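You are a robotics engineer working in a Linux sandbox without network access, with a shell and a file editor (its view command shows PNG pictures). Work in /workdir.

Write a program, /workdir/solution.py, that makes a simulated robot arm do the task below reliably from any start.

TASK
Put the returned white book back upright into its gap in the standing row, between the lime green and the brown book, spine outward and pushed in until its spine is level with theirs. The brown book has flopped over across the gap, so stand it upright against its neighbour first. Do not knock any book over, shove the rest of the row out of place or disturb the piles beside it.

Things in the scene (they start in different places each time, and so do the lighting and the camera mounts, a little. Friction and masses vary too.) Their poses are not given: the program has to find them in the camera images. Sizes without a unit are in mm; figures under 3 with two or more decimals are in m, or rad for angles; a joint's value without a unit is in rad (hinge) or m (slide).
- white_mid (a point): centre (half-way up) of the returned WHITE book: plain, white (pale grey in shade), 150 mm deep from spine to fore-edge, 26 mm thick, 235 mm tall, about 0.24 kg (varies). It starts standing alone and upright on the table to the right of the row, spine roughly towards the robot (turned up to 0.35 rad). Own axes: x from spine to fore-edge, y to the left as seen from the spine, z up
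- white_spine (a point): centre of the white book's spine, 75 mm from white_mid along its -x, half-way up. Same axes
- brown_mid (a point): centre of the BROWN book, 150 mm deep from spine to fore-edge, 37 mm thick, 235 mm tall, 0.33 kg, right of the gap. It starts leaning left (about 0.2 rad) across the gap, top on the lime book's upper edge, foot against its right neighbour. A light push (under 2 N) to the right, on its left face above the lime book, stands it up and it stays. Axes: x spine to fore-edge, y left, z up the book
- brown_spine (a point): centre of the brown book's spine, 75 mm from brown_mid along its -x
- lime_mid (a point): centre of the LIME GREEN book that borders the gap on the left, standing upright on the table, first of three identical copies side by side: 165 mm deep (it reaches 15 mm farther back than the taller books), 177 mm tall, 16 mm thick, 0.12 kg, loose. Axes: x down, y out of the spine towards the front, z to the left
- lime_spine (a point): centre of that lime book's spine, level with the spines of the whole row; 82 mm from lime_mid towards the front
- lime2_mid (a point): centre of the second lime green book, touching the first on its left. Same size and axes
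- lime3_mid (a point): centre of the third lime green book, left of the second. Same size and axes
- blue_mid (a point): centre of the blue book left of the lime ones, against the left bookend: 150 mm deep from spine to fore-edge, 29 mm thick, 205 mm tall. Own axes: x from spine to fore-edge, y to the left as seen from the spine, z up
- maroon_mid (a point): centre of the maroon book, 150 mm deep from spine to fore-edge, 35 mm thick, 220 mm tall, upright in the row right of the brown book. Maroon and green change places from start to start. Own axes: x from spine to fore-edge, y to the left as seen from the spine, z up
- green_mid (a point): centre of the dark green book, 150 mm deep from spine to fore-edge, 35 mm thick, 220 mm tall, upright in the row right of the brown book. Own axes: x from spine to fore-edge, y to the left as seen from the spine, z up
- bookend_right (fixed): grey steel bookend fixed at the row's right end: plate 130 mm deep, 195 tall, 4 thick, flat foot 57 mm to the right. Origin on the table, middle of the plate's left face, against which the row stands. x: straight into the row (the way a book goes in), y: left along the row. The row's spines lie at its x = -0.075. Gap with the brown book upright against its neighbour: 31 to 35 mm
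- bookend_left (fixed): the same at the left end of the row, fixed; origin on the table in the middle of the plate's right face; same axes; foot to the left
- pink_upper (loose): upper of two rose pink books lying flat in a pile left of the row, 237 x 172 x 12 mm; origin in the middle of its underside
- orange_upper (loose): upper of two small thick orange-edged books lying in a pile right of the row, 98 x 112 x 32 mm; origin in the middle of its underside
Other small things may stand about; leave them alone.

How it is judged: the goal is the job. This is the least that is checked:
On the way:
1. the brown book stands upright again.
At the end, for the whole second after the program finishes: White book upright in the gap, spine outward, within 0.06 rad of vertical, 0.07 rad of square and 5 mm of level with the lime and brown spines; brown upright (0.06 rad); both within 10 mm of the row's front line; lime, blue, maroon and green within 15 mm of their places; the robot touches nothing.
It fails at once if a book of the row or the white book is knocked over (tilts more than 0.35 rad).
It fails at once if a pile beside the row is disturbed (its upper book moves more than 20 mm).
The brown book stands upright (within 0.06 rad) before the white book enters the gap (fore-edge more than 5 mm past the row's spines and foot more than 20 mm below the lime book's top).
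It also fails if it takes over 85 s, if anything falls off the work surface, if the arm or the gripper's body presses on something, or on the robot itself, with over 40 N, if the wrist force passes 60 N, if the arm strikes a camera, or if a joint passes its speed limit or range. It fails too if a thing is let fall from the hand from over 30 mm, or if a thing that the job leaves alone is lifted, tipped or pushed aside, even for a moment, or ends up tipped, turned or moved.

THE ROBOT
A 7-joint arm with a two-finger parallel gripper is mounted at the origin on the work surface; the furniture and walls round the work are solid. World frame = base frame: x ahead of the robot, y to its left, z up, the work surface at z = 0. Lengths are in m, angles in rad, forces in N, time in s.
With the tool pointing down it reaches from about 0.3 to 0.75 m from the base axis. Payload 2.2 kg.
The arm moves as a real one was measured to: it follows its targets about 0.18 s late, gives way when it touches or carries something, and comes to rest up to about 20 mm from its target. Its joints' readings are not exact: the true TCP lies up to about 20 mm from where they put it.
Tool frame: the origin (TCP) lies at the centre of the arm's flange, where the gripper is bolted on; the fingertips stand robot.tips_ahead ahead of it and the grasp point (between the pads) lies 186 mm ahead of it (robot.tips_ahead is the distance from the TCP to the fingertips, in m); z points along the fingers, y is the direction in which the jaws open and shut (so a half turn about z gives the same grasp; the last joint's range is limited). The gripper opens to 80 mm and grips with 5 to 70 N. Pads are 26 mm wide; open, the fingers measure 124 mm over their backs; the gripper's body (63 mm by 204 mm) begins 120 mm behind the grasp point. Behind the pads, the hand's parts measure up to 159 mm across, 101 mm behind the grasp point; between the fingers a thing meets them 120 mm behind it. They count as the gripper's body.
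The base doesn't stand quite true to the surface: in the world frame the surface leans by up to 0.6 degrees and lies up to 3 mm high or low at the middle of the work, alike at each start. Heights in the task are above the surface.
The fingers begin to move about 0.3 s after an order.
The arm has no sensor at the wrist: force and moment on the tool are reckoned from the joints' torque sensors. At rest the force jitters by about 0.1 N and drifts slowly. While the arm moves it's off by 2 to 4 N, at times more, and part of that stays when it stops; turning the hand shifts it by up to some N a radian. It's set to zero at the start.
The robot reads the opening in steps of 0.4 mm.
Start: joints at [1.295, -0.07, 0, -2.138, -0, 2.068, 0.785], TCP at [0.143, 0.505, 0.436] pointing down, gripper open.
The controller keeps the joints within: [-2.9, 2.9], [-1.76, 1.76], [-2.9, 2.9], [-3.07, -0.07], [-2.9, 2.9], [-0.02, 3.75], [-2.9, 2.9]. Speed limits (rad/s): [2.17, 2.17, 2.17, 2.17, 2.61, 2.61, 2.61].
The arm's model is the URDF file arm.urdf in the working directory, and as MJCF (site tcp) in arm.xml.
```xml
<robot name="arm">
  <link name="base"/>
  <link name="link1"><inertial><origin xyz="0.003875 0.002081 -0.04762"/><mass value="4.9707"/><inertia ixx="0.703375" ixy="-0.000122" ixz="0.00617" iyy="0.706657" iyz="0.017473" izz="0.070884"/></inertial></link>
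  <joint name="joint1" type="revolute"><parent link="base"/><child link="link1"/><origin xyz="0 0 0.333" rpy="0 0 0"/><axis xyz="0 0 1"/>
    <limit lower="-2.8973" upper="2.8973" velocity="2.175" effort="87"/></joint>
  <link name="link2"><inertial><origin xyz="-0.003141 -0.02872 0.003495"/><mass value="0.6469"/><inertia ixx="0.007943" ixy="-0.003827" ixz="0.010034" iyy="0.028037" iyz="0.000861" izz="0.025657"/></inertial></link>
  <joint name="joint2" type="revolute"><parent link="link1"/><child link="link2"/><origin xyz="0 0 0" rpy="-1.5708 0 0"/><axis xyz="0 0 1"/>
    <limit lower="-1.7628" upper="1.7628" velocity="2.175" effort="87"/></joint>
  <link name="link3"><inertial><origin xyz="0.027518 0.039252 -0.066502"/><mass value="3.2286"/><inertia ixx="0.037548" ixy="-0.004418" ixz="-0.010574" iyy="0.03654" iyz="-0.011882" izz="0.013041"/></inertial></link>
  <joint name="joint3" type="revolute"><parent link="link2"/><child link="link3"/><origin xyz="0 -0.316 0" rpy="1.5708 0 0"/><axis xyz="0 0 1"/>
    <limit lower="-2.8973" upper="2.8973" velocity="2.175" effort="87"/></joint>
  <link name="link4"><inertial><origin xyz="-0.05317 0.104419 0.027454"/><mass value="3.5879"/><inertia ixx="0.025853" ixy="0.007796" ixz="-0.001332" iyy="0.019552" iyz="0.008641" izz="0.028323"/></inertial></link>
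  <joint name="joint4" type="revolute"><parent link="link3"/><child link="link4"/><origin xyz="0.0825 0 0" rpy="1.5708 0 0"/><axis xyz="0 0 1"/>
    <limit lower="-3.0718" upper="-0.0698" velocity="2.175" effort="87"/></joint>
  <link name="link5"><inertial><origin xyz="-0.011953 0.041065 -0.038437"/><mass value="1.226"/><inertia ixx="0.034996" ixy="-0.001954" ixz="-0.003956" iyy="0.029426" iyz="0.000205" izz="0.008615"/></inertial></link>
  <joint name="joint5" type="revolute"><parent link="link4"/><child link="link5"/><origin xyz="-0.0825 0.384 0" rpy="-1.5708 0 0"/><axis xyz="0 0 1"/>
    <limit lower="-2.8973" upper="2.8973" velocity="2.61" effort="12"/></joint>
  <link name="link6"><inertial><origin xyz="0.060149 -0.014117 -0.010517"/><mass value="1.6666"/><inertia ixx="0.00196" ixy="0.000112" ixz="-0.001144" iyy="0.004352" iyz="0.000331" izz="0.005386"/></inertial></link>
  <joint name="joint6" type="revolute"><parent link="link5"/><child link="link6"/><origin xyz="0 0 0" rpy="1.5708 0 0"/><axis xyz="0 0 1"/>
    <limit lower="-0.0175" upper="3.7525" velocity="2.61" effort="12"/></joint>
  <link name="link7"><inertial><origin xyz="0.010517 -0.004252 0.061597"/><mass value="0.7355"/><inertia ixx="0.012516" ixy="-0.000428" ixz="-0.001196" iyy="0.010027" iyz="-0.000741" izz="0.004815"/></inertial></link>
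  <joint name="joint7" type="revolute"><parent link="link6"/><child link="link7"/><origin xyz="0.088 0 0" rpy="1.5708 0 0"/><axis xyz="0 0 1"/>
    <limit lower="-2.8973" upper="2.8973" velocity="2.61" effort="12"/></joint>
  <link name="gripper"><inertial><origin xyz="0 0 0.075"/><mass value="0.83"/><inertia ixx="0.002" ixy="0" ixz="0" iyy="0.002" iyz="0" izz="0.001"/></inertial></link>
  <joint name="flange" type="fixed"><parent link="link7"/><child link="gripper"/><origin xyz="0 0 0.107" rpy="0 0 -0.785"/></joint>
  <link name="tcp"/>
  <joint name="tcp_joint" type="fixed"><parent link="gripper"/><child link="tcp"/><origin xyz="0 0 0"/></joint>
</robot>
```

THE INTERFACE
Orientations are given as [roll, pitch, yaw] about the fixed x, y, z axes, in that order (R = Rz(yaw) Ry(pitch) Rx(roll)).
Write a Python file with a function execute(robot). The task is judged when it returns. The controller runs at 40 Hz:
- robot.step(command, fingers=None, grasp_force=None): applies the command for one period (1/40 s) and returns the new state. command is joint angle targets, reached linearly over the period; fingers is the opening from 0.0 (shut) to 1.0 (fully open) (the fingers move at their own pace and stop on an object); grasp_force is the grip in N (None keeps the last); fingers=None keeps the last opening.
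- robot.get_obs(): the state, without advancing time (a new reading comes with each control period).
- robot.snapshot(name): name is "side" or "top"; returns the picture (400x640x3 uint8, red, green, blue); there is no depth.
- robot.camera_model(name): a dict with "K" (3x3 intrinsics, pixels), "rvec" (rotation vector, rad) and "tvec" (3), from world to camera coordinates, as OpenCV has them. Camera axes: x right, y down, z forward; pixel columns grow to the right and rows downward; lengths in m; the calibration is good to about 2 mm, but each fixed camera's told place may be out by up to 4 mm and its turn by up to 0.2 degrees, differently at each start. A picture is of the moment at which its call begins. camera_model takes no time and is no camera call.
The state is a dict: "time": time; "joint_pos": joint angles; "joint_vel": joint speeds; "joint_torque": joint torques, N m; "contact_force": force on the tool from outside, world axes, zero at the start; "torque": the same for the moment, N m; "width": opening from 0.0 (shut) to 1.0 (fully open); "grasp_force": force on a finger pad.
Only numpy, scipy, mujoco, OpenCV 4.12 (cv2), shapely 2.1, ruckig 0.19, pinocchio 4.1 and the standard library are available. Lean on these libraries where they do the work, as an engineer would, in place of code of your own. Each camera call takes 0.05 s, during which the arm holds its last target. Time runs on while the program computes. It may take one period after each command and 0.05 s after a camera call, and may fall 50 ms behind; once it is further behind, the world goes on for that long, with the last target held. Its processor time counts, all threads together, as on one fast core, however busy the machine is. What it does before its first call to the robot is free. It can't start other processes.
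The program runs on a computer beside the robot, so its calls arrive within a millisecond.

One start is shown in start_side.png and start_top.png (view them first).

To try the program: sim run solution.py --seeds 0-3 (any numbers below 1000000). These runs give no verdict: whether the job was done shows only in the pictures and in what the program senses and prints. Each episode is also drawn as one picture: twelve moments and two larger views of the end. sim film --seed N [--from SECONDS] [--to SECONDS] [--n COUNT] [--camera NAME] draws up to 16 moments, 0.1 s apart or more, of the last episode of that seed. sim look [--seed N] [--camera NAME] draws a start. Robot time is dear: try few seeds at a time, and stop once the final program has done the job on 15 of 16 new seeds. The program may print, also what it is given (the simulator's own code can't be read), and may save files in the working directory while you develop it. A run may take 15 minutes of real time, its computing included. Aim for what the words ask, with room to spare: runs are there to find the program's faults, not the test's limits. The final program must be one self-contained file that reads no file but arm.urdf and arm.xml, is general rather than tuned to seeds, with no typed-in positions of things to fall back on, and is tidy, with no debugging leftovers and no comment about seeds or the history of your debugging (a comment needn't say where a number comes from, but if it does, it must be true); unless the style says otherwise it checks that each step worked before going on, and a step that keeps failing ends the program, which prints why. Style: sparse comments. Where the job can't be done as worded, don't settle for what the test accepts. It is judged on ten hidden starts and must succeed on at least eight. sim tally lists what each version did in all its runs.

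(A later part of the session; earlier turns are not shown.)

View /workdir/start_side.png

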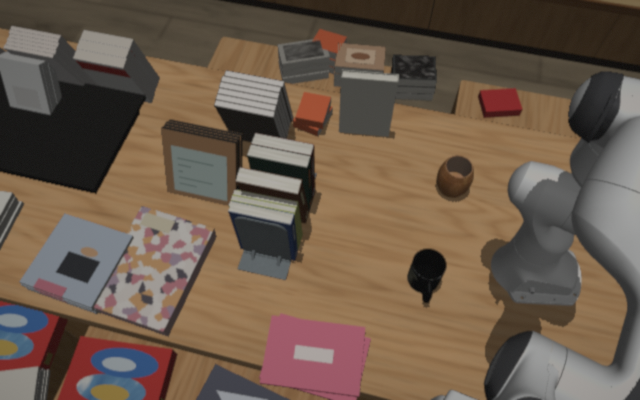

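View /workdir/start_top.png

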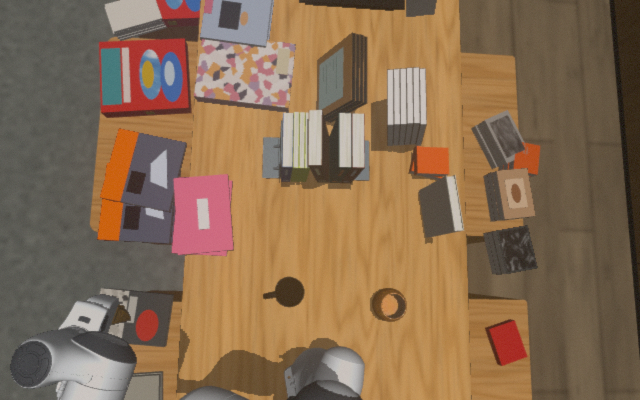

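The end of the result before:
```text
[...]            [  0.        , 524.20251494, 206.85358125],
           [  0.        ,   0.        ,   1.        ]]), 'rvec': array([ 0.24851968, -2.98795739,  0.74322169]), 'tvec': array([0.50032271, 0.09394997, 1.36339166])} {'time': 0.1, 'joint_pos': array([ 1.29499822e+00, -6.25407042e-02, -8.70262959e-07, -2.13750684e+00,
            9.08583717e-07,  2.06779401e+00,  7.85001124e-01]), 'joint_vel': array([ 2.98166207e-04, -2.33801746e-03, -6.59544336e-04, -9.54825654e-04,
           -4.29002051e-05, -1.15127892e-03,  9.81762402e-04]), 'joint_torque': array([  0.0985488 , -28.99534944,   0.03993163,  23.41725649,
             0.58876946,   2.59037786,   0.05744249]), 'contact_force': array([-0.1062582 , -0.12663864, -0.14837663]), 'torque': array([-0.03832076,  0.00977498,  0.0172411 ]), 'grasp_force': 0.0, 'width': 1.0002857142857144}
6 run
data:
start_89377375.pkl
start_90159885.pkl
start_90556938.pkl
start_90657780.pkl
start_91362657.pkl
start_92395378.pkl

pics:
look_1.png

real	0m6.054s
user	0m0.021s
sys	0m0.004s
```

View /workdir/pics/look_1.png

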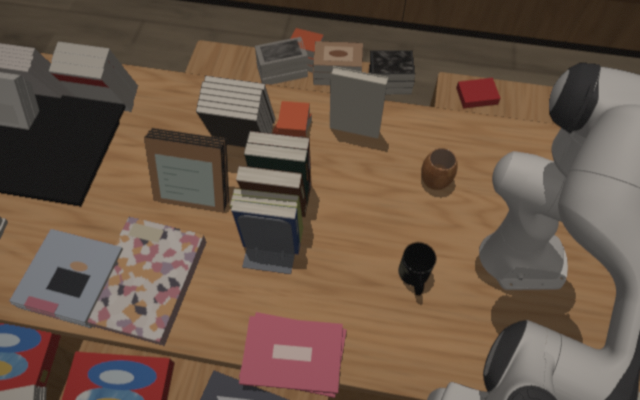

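```bash
cd /workdir; cat > dev/v.py <<'E'
import pickle,glob,cv2,numpy as np
T=[];S=[]
for f in sorted(glob.glob('data/start*')):
    d=pickle.load(open(f,'rb'))
    for n in('top','side'):
        m=d[n][1];R=cv2.Rodrigues(m['rvec'])[0];print(n,(-R.T@m['tvec']).round(3),end=' ')
    print()
    T.append(cv2.resize(d['top'][0][70:330,220:500,::-1],None,fx=2,fy=2,interpolation=cv2.INTER_CUBIC))
    S.append(cv2.resize(d['side'][0][40:300,190:470,::-1],None,fx=2,fy=2,interpolation=cv2.INTER_CUBIC))
for n,L in(('top',T),('side',S)):cv2.imwrite(f'/tmp/{n}.png',np.vstack([np.hstack(L[:3]),np.hstack(L[3:6])]))
d=pickle.load(open('data/start_90657780.pkl','rb'));m=d['top'][1];R=cv2.Rodrigues(m['rvec'])[0];C=-R.T@m['tvec']
print(np.abs(d['top'][0][...,::-1].astype(int)-cv2.imread('start_top.png')).mean())
for u,v,z in[(315,165,.23),(351,167,.22),(455,204,.235),(290,291,.09),(389,305,.08),(432,160,.064),(355,100,.24),(406,124,.2)]:
    r=R.T@np.linalg.solve(m['K'],[u,v,1]);print(u,v,(C+r*(z-C[2])/r[2]).round(3))
E
python dev/v.py
```

View /tmp/top.png

View /tmp/side.png

```text
top [0.281 0.137 1.412] side [0.385 0.631 1.254] 
top [0.306 0.137 1.385] side [0.372 0.641 1.269] 
top [0.306 0.13  1.407] side [0.355 0.631 1.26 ] 
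top [0.304 0.149 1.388] side [0.355 0.635 1.246] 
top [0.29  0.131 1.411] side [0.377 0.634 1.264] 
top [0.308 0.136 1.382] side [0.362 0.643 1.27 ] 
21.86999609375
315 165 [0.59  0.041 0.23 ]
351 167 [ 0.59  -0.056  0.22 ]
455 204 [ 0.493 -0.332  0.235]
290 291 [0.261 0.097 0.09 ]
389 305 [ 0.222 -0.187  0.08 ]
432 160 [ 0.657 -0.337  0.064]
355 100 [ 0.77  -0.065  0.24 ]
406 124 [ 0.722 -0.216  0.2  ]
```

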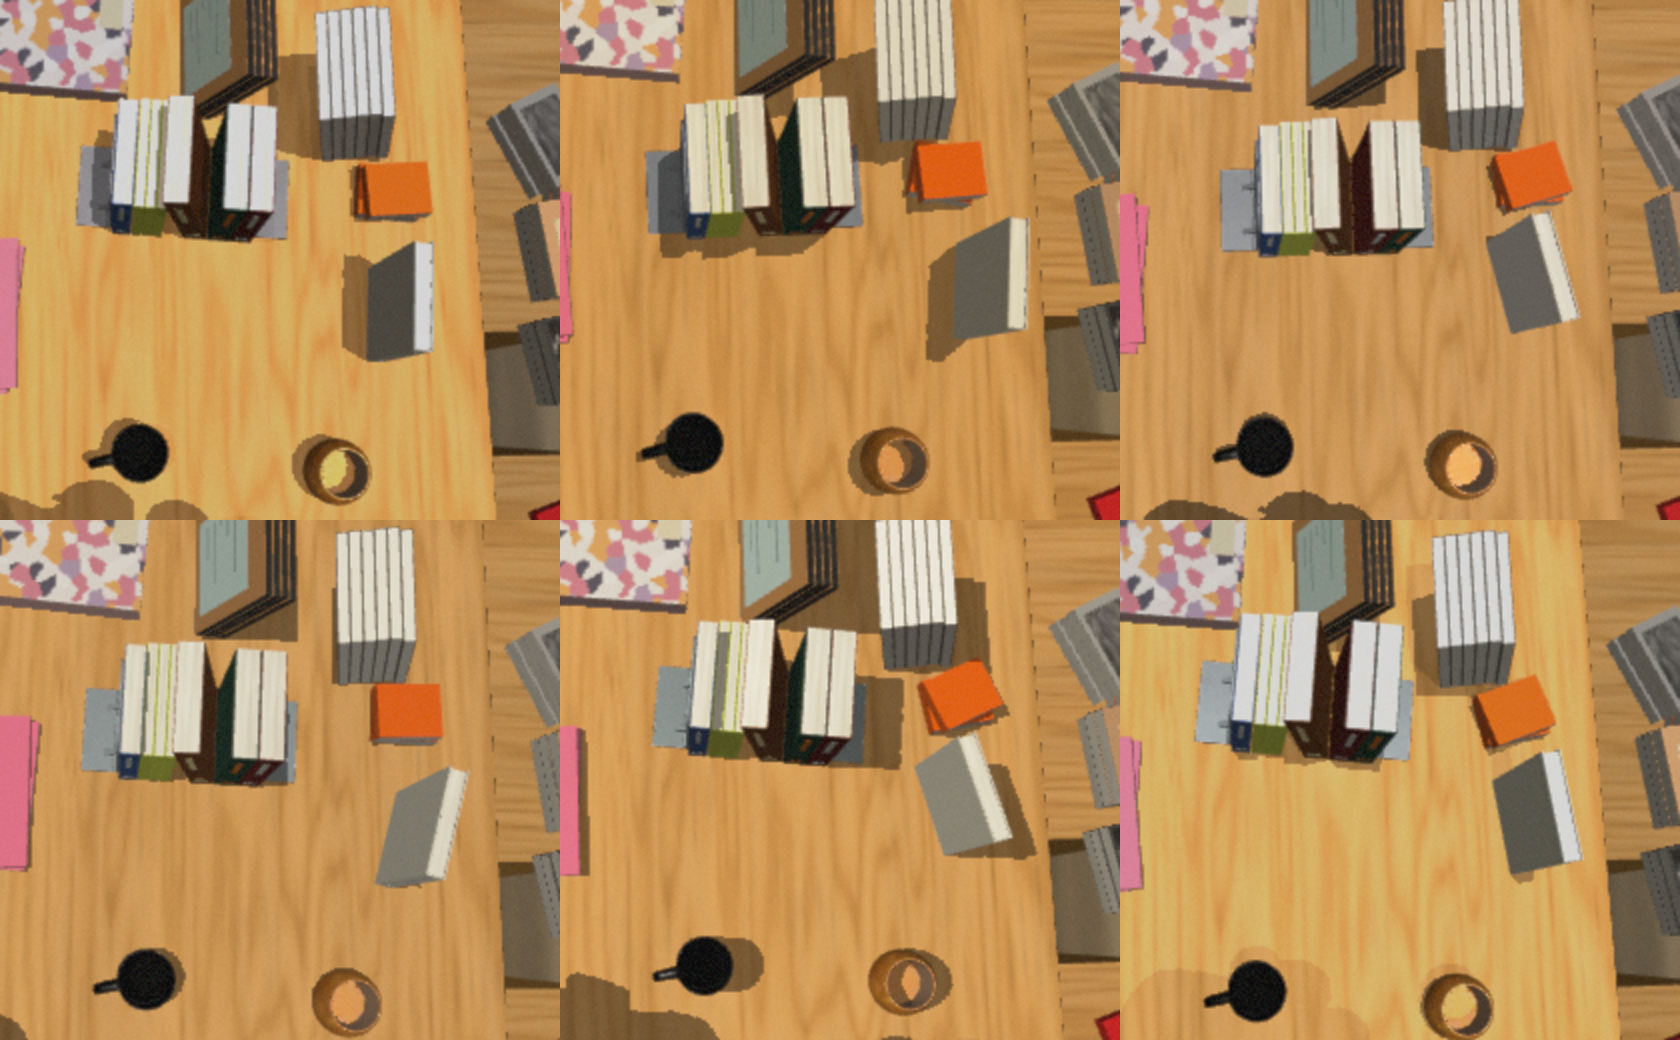

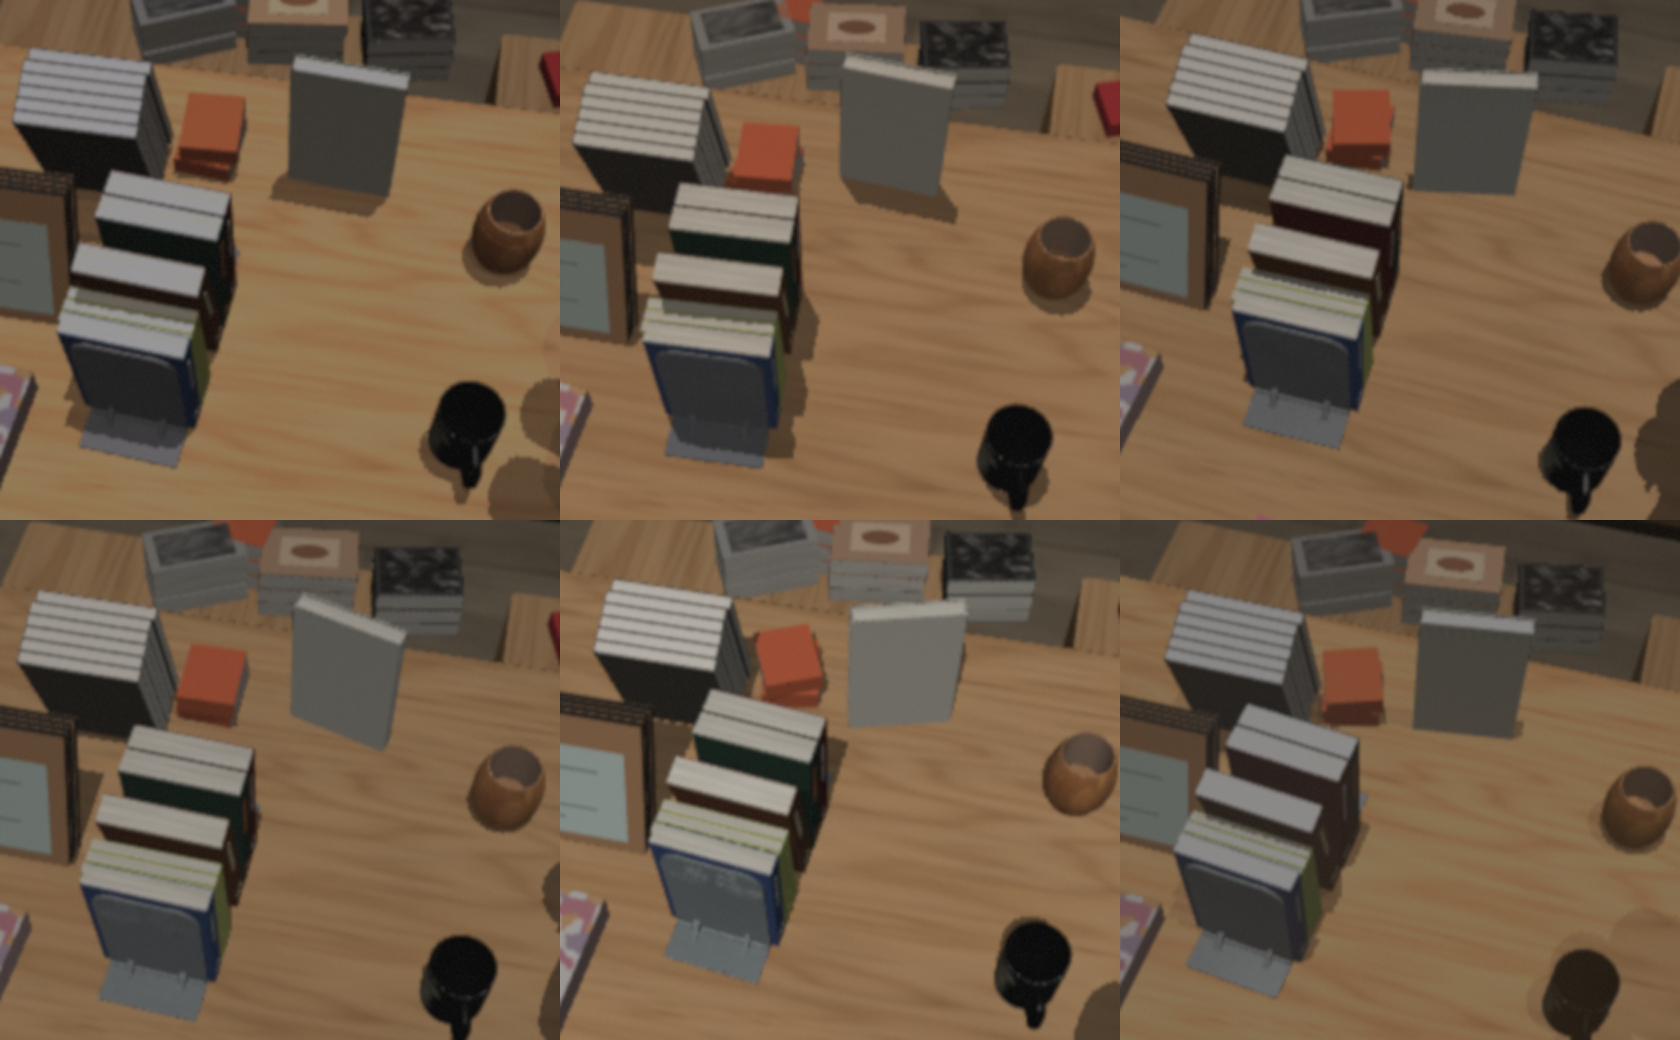

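```bash
cd /workdir; cat > dev/t1.py <<'E'
import numpy as np, pickle, mujoco
from scipy.spatial.transform import Rotation as Rot
M=mujoco.MjModel.from_xml_path('arm.xml');D=mujoco.MjData(M)
def fk(q):
    D.qpos[:]=q;mujoco.mj_kinematics(M,D);return D.site_xpos[0].copy(),D.site_xmat[0].reshape(3,3).copy()
def ik(p,R,q):
    q=q.copy();p=p-R[:,2]*.186
    for i in range(200):
        a,A=fk(q);mujoco.mj_comPos(M,D);J=np.zeros((6,7));mujoco.mj_jacSite(M,D,J[:3],J[3:],0)
        e=np.r_[p-a,Rot.from_matrix(R@A.T).as_rotvec(),-q[2]];J=np.vstack([J,np.eye(7)[2]])
        d=np.linalg.solve(J.T@J+1e-5*np.eye(7),J.T@e);q+=d/max(1,abs(d).max()/.2)
        if abs(d).max()<1e-6:break
    return q
def tool(yaw,p):return Rot.from_euler('xyz',[np.pi,-p,yaw]).as_matrix()
def execute(robot):
    log=[];pics=[];c=np.array(robot.get_obs()['joint_pos'])
    def go(q,T,f=None):
        nonlocal c
        n=int(T*40)
        for i in range(n):
            s=(i+1)/n;u=c+(q-c)*s**3*(10-15*s+6*s*s);log.append((u,robot.step(u,f)))
        c=q
    def snap():
        o=robot.get_obs();pics.append(dict(obs=o,**{n:(robot.snapshot(n),robot.camera_model(n)) for n in('top','side')}))
        print(round(o['time'],1),((c-o['joint_pos'])*1e3).round(1),((fk(c)[0]-fk(o['joint_pos'])[0])*1e3).round(1),o['contact_force'].round(1),o['width'])
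    snap()
    go(ik(np.array([.5,0,.33]),tool(0,.6),c),3);go(c,1);snap();go(c,1.5,0);snap()
    for d in([0,.003,0],[0,.006,0],[0,0,0],[0,0,.005],[.005,0,.005]):
        go(ik(np.array([.5,0,.33])+d,tool(0,.6),c),.4);go(c,.6);snap()
    go(ik(np.array([.64,.05,.30]),tool(0,.6),c),1.5);go(c,1);snap()
    go(ik(np.array([.42,-.3,.33]),tool(0,.6),c),2);go(c,1);snap();go(c,1.5,1);snap()
    pickle.dump((log,pics),open('data/t1.pkl','wb'))
if __name__=='__main__':
    q=np.array([0,-.07,0,-2.138,0,2.068,.785])
    for p,y in[([.5,0,.33],0),([.64,.05,.3],0),([.56,.05,.18],0),([.52,.05,.12],0),([.56,.05,.45],0),([.42,-.3,.33],0),([.4,-.33,.18],.35),([.4,-.33,.18],-.35)]:
      for pi in (.45,.6):print(p,y,pi,ik(np.array(p),tool(y,pi),q).round(2))
E
python dev/t1.py; sim run dev/t1.py --seeds 0
```

```text
[0.5, 0, 0.33] 0 0.45 [-0.   -0.53  0.   -2.55 -0.    2.47  0.78]
[0.5, 0, 0.33] 0 0.6 [-0.   -0.61 -0.   -2.69 -0.    2.69  0.78]
[0.64, 0.05, 0.3] 0 0.45 [ 0.09 -0.06 -0.   -2.17 -0.07  2.56  0.92]
[0.64, 0.05, 0.3] 0 0.6 [ 0.08 -0.11 -0.   -2.32 -0.14  2.81  0.98]
[0.56, 0.05, 0.18] 0 0.45 [ 0.08 -0.09 -0.   -2.56 -0.16  2.91  1.02]
[0.56, 0.05, 0.18] 0 0.6 [-0.01 -0.09 -0.   -2.64 -0.67  3.15  1.44]
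[0.52, 0.05, 0.12] 0 0.45 [ 0.03 -0.04 -0.   -2.7  -0.43  3.11  1.25]
[0.52, 0.05, 0.12] 0 0.6 [-0.08  0.04  0.   -2.48 -2.05  3.19  2.77]
[0.56, 0.05, 0.45] 0 0.45 [ 0.11 -0.37 -0.   -2.1  -0.06  2.18  0.92]
[0.56, 0.05, 0.45] 0 0.6 [ 0.11 -0.46  0.   -2.27 -0.09  2.4   0.95]
[0.42, -0.3, 0.33] 0 0.45 [-0.74 -0.4  -0.   -2.4   0.4   2.3  -0.18]
[0.42, -0.3, 0.33] 0 0.6 [-0.77 -0.46 -0.   -2.5   0.62  2.4  -0.38]
[0.4, -0.33, 0.18] 0.35 0.45 [-0.84 -0.09 -0.   -2.43  0.65  2.41 -0.88]
[0.4, -0.33, 0.18] 0.35 0.6 [-0.9  -0.08 -0.   -2.45  0.87  2.37 -1.11]
[0.4, -0.33, 0.18] -0.35 0.45 [-0.69 -0.21 -0.   -2.65  0.51  2.84 -0.02]
[0.4, -0.33, 0.18] -0.35 0.6 [-0.63 -0.21 -0.   -2.69  1.08  2.96 -0.52]
seed 0: ran (19.9 s)
  peaks (forces smoothed over 0.04 s; joint_speed as a share of its limit): {'wrist_N': 1.33, 'joint_speed': 0.49}
  printed:
    0.0 [0. 0. 0. 0. 0. 0. 0.] [0. 0. 0.] [0. 0. 0.] 1.0002857142857144
    4.1 [-12.7 -34.8   9.8 -22.3  -0.   13.2  -0. ] [-8.2 -1.   4.3] [ 5.2 -6.1  3.6] 1.0002857142857144
    5.7 [-12.7 -34.8   9.8 -22.3  -0.   13.2  -0. ] [-8.2 -1.   4.3] [ 5.1 -6.3  3.5] 0.004832298136645963
    6.8 [ -5.8 -34.7   9.  -22.2  -8.8  13.2  13.6] [-8.2  1.6  4.3] [ 5.5 -6.1  3.7] 0.004832298136645963
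    7.9 [  1.1 -34.6   5.1 -22.1 -17.7  13.1  27.2] [-8.2  3.   4.3] [ 6.7 -7.1  2.9] 0.004832298136645963
    9.0 [-10.4 -34.8   5.1 -22.3  -0.   13.2  -0. ] [-8.2 -2.   4.3] [ 5.6 -6.4  3.4] 0.004832298136645963
    10.1 [-10.4 -31.9   5.1 -12.9  -0.   -1.8  -0. ] [-6.9 -2.   5.9] [ 4.7 -8.5  3.5] 0.004832298136645963
    11.2 [-10.4 -13.6   5.1  -0.   -0.    3.6  -0. ] [-1.9 -2.   5.9] [ 4.8 -8.4  3.4] 0.004832298136645963
    13.8 [  0.5   3.4   2.6  15.  -24.1   3.4  35.4] [3.3 3.2 5.8] [ 4.  -7.4  4.1] 0.004832298136645963
    16.9 [-15.1 -30.6   9.6 -14.8  22.7 -16.3 -28.7] [-6.3  5.   4.5] [ 5.9 -5.7  4. ] 0.004832298136645963
    18.5 [-15.1 -30.6   9.6 -14.8  22.7 -16.3 -28.6] [-6.3  5.   4.5] [ 5.7 -6.4  3.9] 1.0002857142857144
seed 0 drawn, picture: /workdir/pics/film_7_0.png
1 run
```

```bash
cd /workdir; cat > dev/v1.py <<'E'
import pickle,cv2,numpy as np,sys
sys.path.insert(0,'dev');from t1 import *
log,pics=pickle.load(open('data/t1.pkl','rb'))
rows=[]
for n in('top','side'):
  r=[]
  for i in(1,2,8,10):
    d=pics[i];p,R=fk(d['obs']['joint_pos']);im,m=d[n]
    P=np.array([p+R[:,2]*s for s in(.2053,.12,0)]);uv=cv2.projectPoints(P,m['rvec'],m['tvec'],m['K'],None)[0][:,0]
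    o=uv[1].round()-50;c=cv2.resize(im[int(o[1]):int(o[1])+100,int(o[0]):int(o[0])+100,::-1],None,fx=5,fy=5,interpolation=cv2.INTER_CUBIC)
    for u in uv:cv2.circle(c,tuple(((u-o+.5)*5).astype(int)),3,(0,0,255),-1)
    r.append(c)
  rows.append(np.hstack(r))
cv2.imwrite('/tmp/a.png',np.vstack(rows))
np.set_printoptions(linewidth=200,suppress=True)
for u,o in log[::10]:print(round(o['time'],2),((u-o['joint_pos'])*1e3).round(0),(o['joint_vel']).round(2),o['contact_force'].round(1),round(o['width'],2))
E
python dev/v1.py; python -c "import matplotlib"
```

View /tmp/a.png

View /workdir/pics/film_7_0.png

```text
Traceback (most recent call last):
  File "/workdir/dev/v1.py", line 10, in <module>
    o=uv[1].round()-50;c=cv2.resize(im[int(o[1]):int(o[1])+100,int(o[0]):int(o[0])+100,::-1],None,fx=5,fy=5,interpolation=cv2.INTER_CUBIC)
                         ~~~~~~~~~~^^^^^^^^^^^^^^^^^^^^^^^^^^^^^^^^^^^^^^^^^^^^^^^^^^^^^^^^^^^^^^^^^^^^^^^^^^^^^^^^^^^^^^^^^^^^^^^^^^^^^^^
cv2.error: OpenCV(4.12.0) /io/opencv/modules/imgproc/src/resize.cpp:4208: error: (-215:Assertion failed) !ssize.empty() in function 'resize'

Traceback (most recent call last):
  File "<string>", line 1, in <module>
    import matplotlib
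ModuleNotFoundError: No module named 'matplotlib'
```

```text
The path /tmp/a.png does not exist. Please provide a valid path.
```

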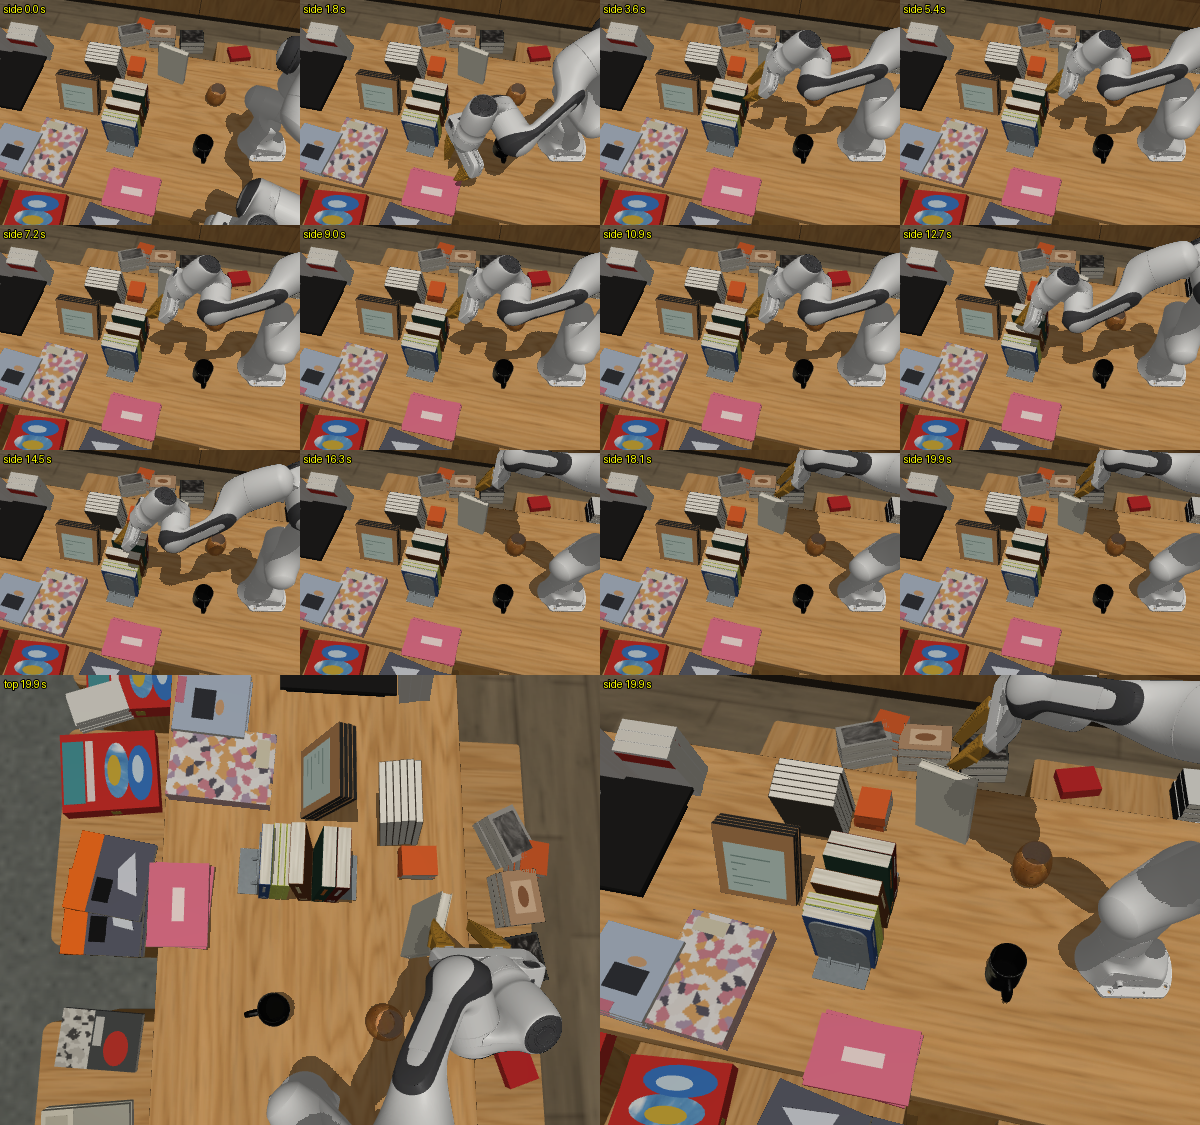

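```bash
cd /workdir; sed -i 's/o=uv\[1\].round()-50/o=np.maximum(uv[1].round()-50,0)/' dev/v1.py; python dev/v1.py
```

View /tmp/a.png

```text
0.12 [-0. -0.  0. -0. -0.  0.  0.] [ 0.  0. -0.  0.  0. -0.  0.] [ 0.1 -0.2 -0. ] 1.0
0.38 [-9. -8.  0. -4.  0.  4.  0.] [ 0.    0.02 -0.    0.   -0.    0.    0.  ] [-1.  -0.7  0.3] 1.0
0.62 [-42. -28.   1. -23.   0.  25.   0.] [-0.13  0.   -0.    0.    0.    0.01  0.  ] [-1.9 -0.3 -0.1] 1.0
0.88 [-77. -66.   2. -60.  -0.  49.   0.] [-0.34 -0.03 -0.   -0.05 -0.    0.15  0.  ] [-2.6  1.9 -0.1] 1.0
1.12 [-110.  -97.    4.  -90.   -0.   67.    0.] [-0.54 -0.2  -0.   -0.19  0.    0.25  0.  ] [-0.1  1.4  0.2] 1.0
1.38 [-134. -111.    6. -106.   -0.   81.    0.] [-0.7  -0.28 -0.01 -0.29 -0.    0.33  0.  ] [ 0.5  0.3 -1.4] 1.0
1.62 [-145. -119.    8. -113.   -0.   87.   -0.] [-0.8  -0.33 -0.01 -0.34 -0.    0.38  0.  ] [3.  1.1 0.6] 1.0
1.88 [-141. -118.    9. -111.   -0.   84.   -0.] [-0.8  -0.34 -0.   -0.36 -0.    0.39  0.  ] [ 4.8 -1.5  0.9] 1.0
2.12 [-124. -107.   10.  -98.   -0.   74.   -0.] [-0.72 -0.32 -0.   -0.33 -0.    0.35  0.  ] [ 4.5 -3.   0.6] 1.0
2.38 [-95. -89.  10. -79.  -0.  59.  -0.] [-0.56 -0.26  0.   -0.27 -0.    0.28  0.  ] [ 3.6 -3.8  3. ] 1.0
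2.62 [-62. -68.  10. -57.  -0.  41.  -0.] [-0.36 -0.18 -0.   -0.19 -0.    0.18 -0.  ] [ 4.3 -5.7  2.3] 1.0
2.88 [-31. -49.  10. -37.  -0.  25.  -0.] [-0.17 -0.09 -0.   -0.1   0.    0.09 -0.  ] [ 5.7 -5.3  3.1] 1.0
3.12 [-14. -36.  10. -24.  -0.  15.  -0.] [-0.02 -0.02 -0.   -0.02  0.    0.02 -0.  ] [ 6.  -6.2  2.3] 1.0
3.38 [-13. -35.  10. -22.  -0.  13.  -0.] [-0. -0. -0. -0. -0.  0. -0.] [ 5.6 -6.4  3.6] 1.0
3.62 [-13. -35.  10. -22.  -0.  13.  -0.] [-0.  0.  0. -0.  0.  0. -0.] [ 5.3 -6.2  3.7] 1.0
3.88 [-13. -35.  10. -22.  -0.  13.  -0.] [-0.  0.  0.  0.  0.  0.  0.] [ 5.3 -6.3  3.6] 1.0
4.22 [-13. -35.  10. -22.  -0.  13.  -0.] [ 0. -0. -0. -0.  0.  0. -0.] [ 5.4 -6.1  3.7] 1.0
4.47 [-13. -35.  10. -22.  -0.  13.  -0.] [ 0. -0. -0. -0. -0.  0. -0.] [ 5.3 -6.   3.5] 1.0
4.72 [-13. -35.  10. -22.  -0.  13.  -0.] [-0.  0. -0.  0.  0.  0. -0.] [ 5.3 -6.1  3.6] 0.77
4.97 [-13. -35.  10. -22.  -0.  13.  -0.] [-0.  0.  0.  0.  0. -0.  0.] [ 5.2 -6.2  3.4] 0.46
5.22 [-13. -35.  10. -22.  -0.  13.  -0.] [-0. -0. -0.  0. -0. -0. -0.] [ 5.2 -6.2  3.6] 0.15
5.47 [-13. -35.  10. -22.  -0.  13.  -0.] [-0.  0.  0. -0. -0.  0. -0.] [ 5.2 -6.3  3.6] 0.0
5.83 [-13. -35.  10. -22.  -0.  13.   0.] [ 0. -0.  0. -0. -0. -0. -0.] [ 5.2 -6.4  3.6] 0.0
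6.08 [ -7. -35.  10. -22.  -7.  13.  11.] [-0.  0. -0. -0.  0.  0. -0.] [ 5.2 -6.3  3.5] 0.0
6.33 [ -6. -35.   9. -22.  -9.  13.  14.] [ 0. -0.  0. -0.  0. -0.  0.] [ 5.4 -6.1  3.4] 0.0
6.58 [ -6. -35.   9. -22.  -9.  13.  14.] [-0. -0. -0.  0. -0.  0.  0.] [ 5.5 -6.2  3.6] 0.0
6.92 [ -6. -35.   9. -22.  -9.  13.  14.] [ 0.  0.  0.  0.  0.  0. -0.] [ 5.5 -6.   3.6] 0.0
7.17 [ -0. -35.   9. -22. -16.  13.  25.] [ 0.   -0.    0.01 -0.   -0.   -0.    0.  ] [ 5.5 -5.7  4. ] 0.0
7.42 [  1. -35.   6. -22. -18.  13.  27.] [-0.    0.    0.01 -0.    0.   -0.    0.  ] [ 5.6 -7.3  2.8] 0.0
7.67 [  1. -35.   5. -22. -18.  13.  27.] [ 0. -0. -0. -0.  0. -0. -0.] [ 6.5 -7.2  3. ] 0.0
8.03 [  1. -35.   5. -22. -18.  13.  27.] [-0.  0. -0.  0.  0. -0.  0.] [ 6.7 -7.2  3. ] 0.0
8.28 [-10. -35.   5. -22.  -3.  13.   5.] [ 0. -0. -0. -0.  0.  0. -0.] [ 6.8 -7.1  3. ] 0.0
8.53 [-11. -35.   5. -22.  -0.  13.  -0.] [-0.01 -0.    0.    0.   -0.   -0.   -0.  ] [ 6.3 -6.8  3.3] 0.0
8.78 [-10. -35.   5. -22.  -0.  13.  -0.] [-0. -0. -0.  0.  0. -0. -0.] [ 5.8 -6.4  3.3] 0.0
9.12 [-10. -35.   5. -22.  -0.  13.  -0.] [-0. -0. -0.  0.  0.  0.  0.] [ 5.5 -6.4  3.5] 0.0
9.38 [-10. -39.   5. -15.  -0.   1.  -0.] [ 0.   -0.01 -0.   -0.   -0.    0.    0.  ] [ 6.1 -6.2  2.9] 0.0
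9.62 [-10. -34.   5. -13.  -0.  -2.  -0.] [-0.   -0.02  0.    0.    0.   -0.    0.  ] [ 4.7 -6.9  3.1] 0.0
9.88 [-10. -32.   5. -13.  -0.  -2.  -0.] [ 0. -0. -0. -0.  0.  0.  0.] [ 4.8 -8.5  3.2] 0.0
10.22 [-10. -32.   5. -13.  -0.  -2.  -0.] [-0. -0. -0. -0. -0.  0. -0.] [ 4.8 -8.6  3.4] 0.0
10.47 [-10. -17.   5.  -2.  -0.   3.  -0.] [ 0. -0. -0.  0. -0.  0.  0.] [ 4.9 -8.6  3.4] 0.0
10.72 [-10. -14.   5.  -0.  -0.   4.  -0.] [ 0. -0.  0.  0.  0.  0.  0.] [ 4.8 -8.6  3.5] 0.0
10.97 [-10. -14.   5.  -0.  -0.   4.  -0.] [-0. -0. -0.  0.  0.  0.  0.] [ 4.9 -8.5  3.5] 0.0
11.32 [-10. -14.   5.  -0.  -0.   4.   0.] [-0.  0. -0. -0. -0. -0.  0.] [ 4.7 -8.4  3.4] 0.0
11.57 [-7.  9.  5. 16. -6. 10.  9.] [ 0. -0. -0. -0.  0. -0. -0.] [ 4.7 -8.4  3.4] 0.0
11.82 [  9.  92.   5.  76. -33.  27.  47.] [-0.    0.14  0.    0.12 -0.    0.07  0.  ] [ 3.9 -6.7  2.8] 0.0
12.07 [ 22. 151.   4. 118. -50.  36.  77.] [ 0.1   0.52  0.    0.36 -0.16  0.16  0.22] [ 3.4 -6.9  5. ] 0.0
12.32 [ 18. 138.   3. 113. -47.  30.  72.] [ 0.11  0.64  0.    0.44 -0.16  0.17  0.24] [ 2.4 -5.7  5.1] 0.0
12.57 [  9.  74.   3.  71. -36.  15.  54.] [ 0.07  0.45  0.    0.32 -0.1   0.11  0.15] [ 4.5 -6.   4.7] 0.0
12.82 [  1.  13.   3.  26. -25.   4.  37.] [ 0.01  0.14 -0.    0.11 -0.02  0.01  0.03] [ 5.3 -7.4  4.5] 0.0
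13.07 [  0.   3.   3.  16. -24.   3.  35.] [-0.    0.    0.    0.01  0.   -0.    0.  ] [ 5.  -7.1  4.7] 0.0
13.32 [  0.   3.   3.  15. -24.   3.  35.] [ 0. -0.  0.  0.  0.  0. -0.] [ 4.  -7.4  4. ] 0.0
13.57 [  0.   3.   3.  15. -24.   3.  35.] [ 0. -0. -0.  0. -0. -0.  0.] [ 3.9 -7.3  4.1] 0.0
13.93 [  0.   3.   3.  15. -24.   3.  35.] [ 0. -0. -0. -0.  0. -0.  0.] [ 4.  -7.3  4.2] 0.0
14.18 [-17.  -4.   3.  11.  -8.  -5.   7.] [ 0.  0.  0.  0. -0.  0.  0.] [ 3.8 -7.1  4.1] 0.0
14.43 [ -75.  -37.    3.   -6.   64.  -44. -118.] [-0.26  0.    0.01  0.    0.06 -0.01 -0.19] [ 3.8 -4.8  3.8] 0.0
14.68 [-121.  -85.    3.  -38.  115.  -78. -207.] [-0.58 -0.13 -0.   -0.    0.52 -0.3  -0.93] [ 6.3 -4.4  1.8] 0.0
14.93 [-142. -109.    6.  -64.  134.  -82. -240.] [-0.78 -0.29 -0.01 -0.12  0.69 -0.38 -1.24] [ 6.1 -5.6  2.9] 0.0
15.18 [-132. -106.    9.  -64.  127.  -74. -224.] [-0.78 -0.33 -0.01 -0.18  0.69 -0.38 -1.25] [ 7.1 -7.   3.8] 0.0
15.43 [ -96.  -85.   10.  -51.   96.  -55. -166.] [-0.6  -0.28  0.   -0.16  0.53 -0.29 -0.96] [ 7.8 -7.6  3.5] 0.0
15.68 [-48. -55.  10. -32.  55. -31. -88.] [-0.31 -0.17 -0.   -0.1   0.27 -0.15 -0.5 ] [ 5.2 -6.1  4. ] 0.0
15.93 [-17. -34.  10. -18.  25. -17. -34.] [-0.04 -0.05  0.   -0.03  0.05 -0.02 -0.09] [ 5.4 -4.4  2.9] 0.0
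16.18 [-15. -31.  10. -15.  23. -16. -29.] [-0.  0. -0. -0.  0. -0. -0.] [ 5.8 -5.5  3.6] 0.0
16.43 [-15. -31.  10. -15.  23. -16. -29.] [ 0. -0.  0. -0. -0. -0. -0.] [ 5.5 -5.8  4.2] 0.0
16.68 [-15. -31.  10. -15.  23. -16. -29.] [-0.  0.  0. -0.  0. -0.  0.] [ 5.8 -5.6  4.1] 0.0
17.02 [-15. -31.  10. -15.  23. -16. -29.] [-0.  0.  0.  0. -0. -0.  0.] [ 5.8 -5.9  3.9] 0.0
17.27 [-15. -31.  10. -15.  23. -16. -29.] [-0. -0.  0. -0. -0. -0. -0.] [ 5.8 -5.8  4. ] 0.0
17.52 [-15. -31.  10. -15.  23. -16. -29.] [-0.  0. -0. -0.  0. -0.  0.] [ 5.7 -6.1  3.9] 0.23
17.77 [-15. -31.  10. -15.  23. -16. -29.] [-0.  0. -0. -0. -0. -0.  0.] [ 5.6 -6.   3.7] 0.54
18.02 [-15. -31.  10. -15.  23. -16. -29.] [ 0.  0. -0. -0. -0.  0.  0.] [ 5.8 -6.1  3.9] 0.85
18.27 [-15. -31.  10. -15.  23. -16. -29.] [ 0. -0. -0.  0. -0.  0.  0.] [ 5.7 -6.1  3.7] 1.0
```

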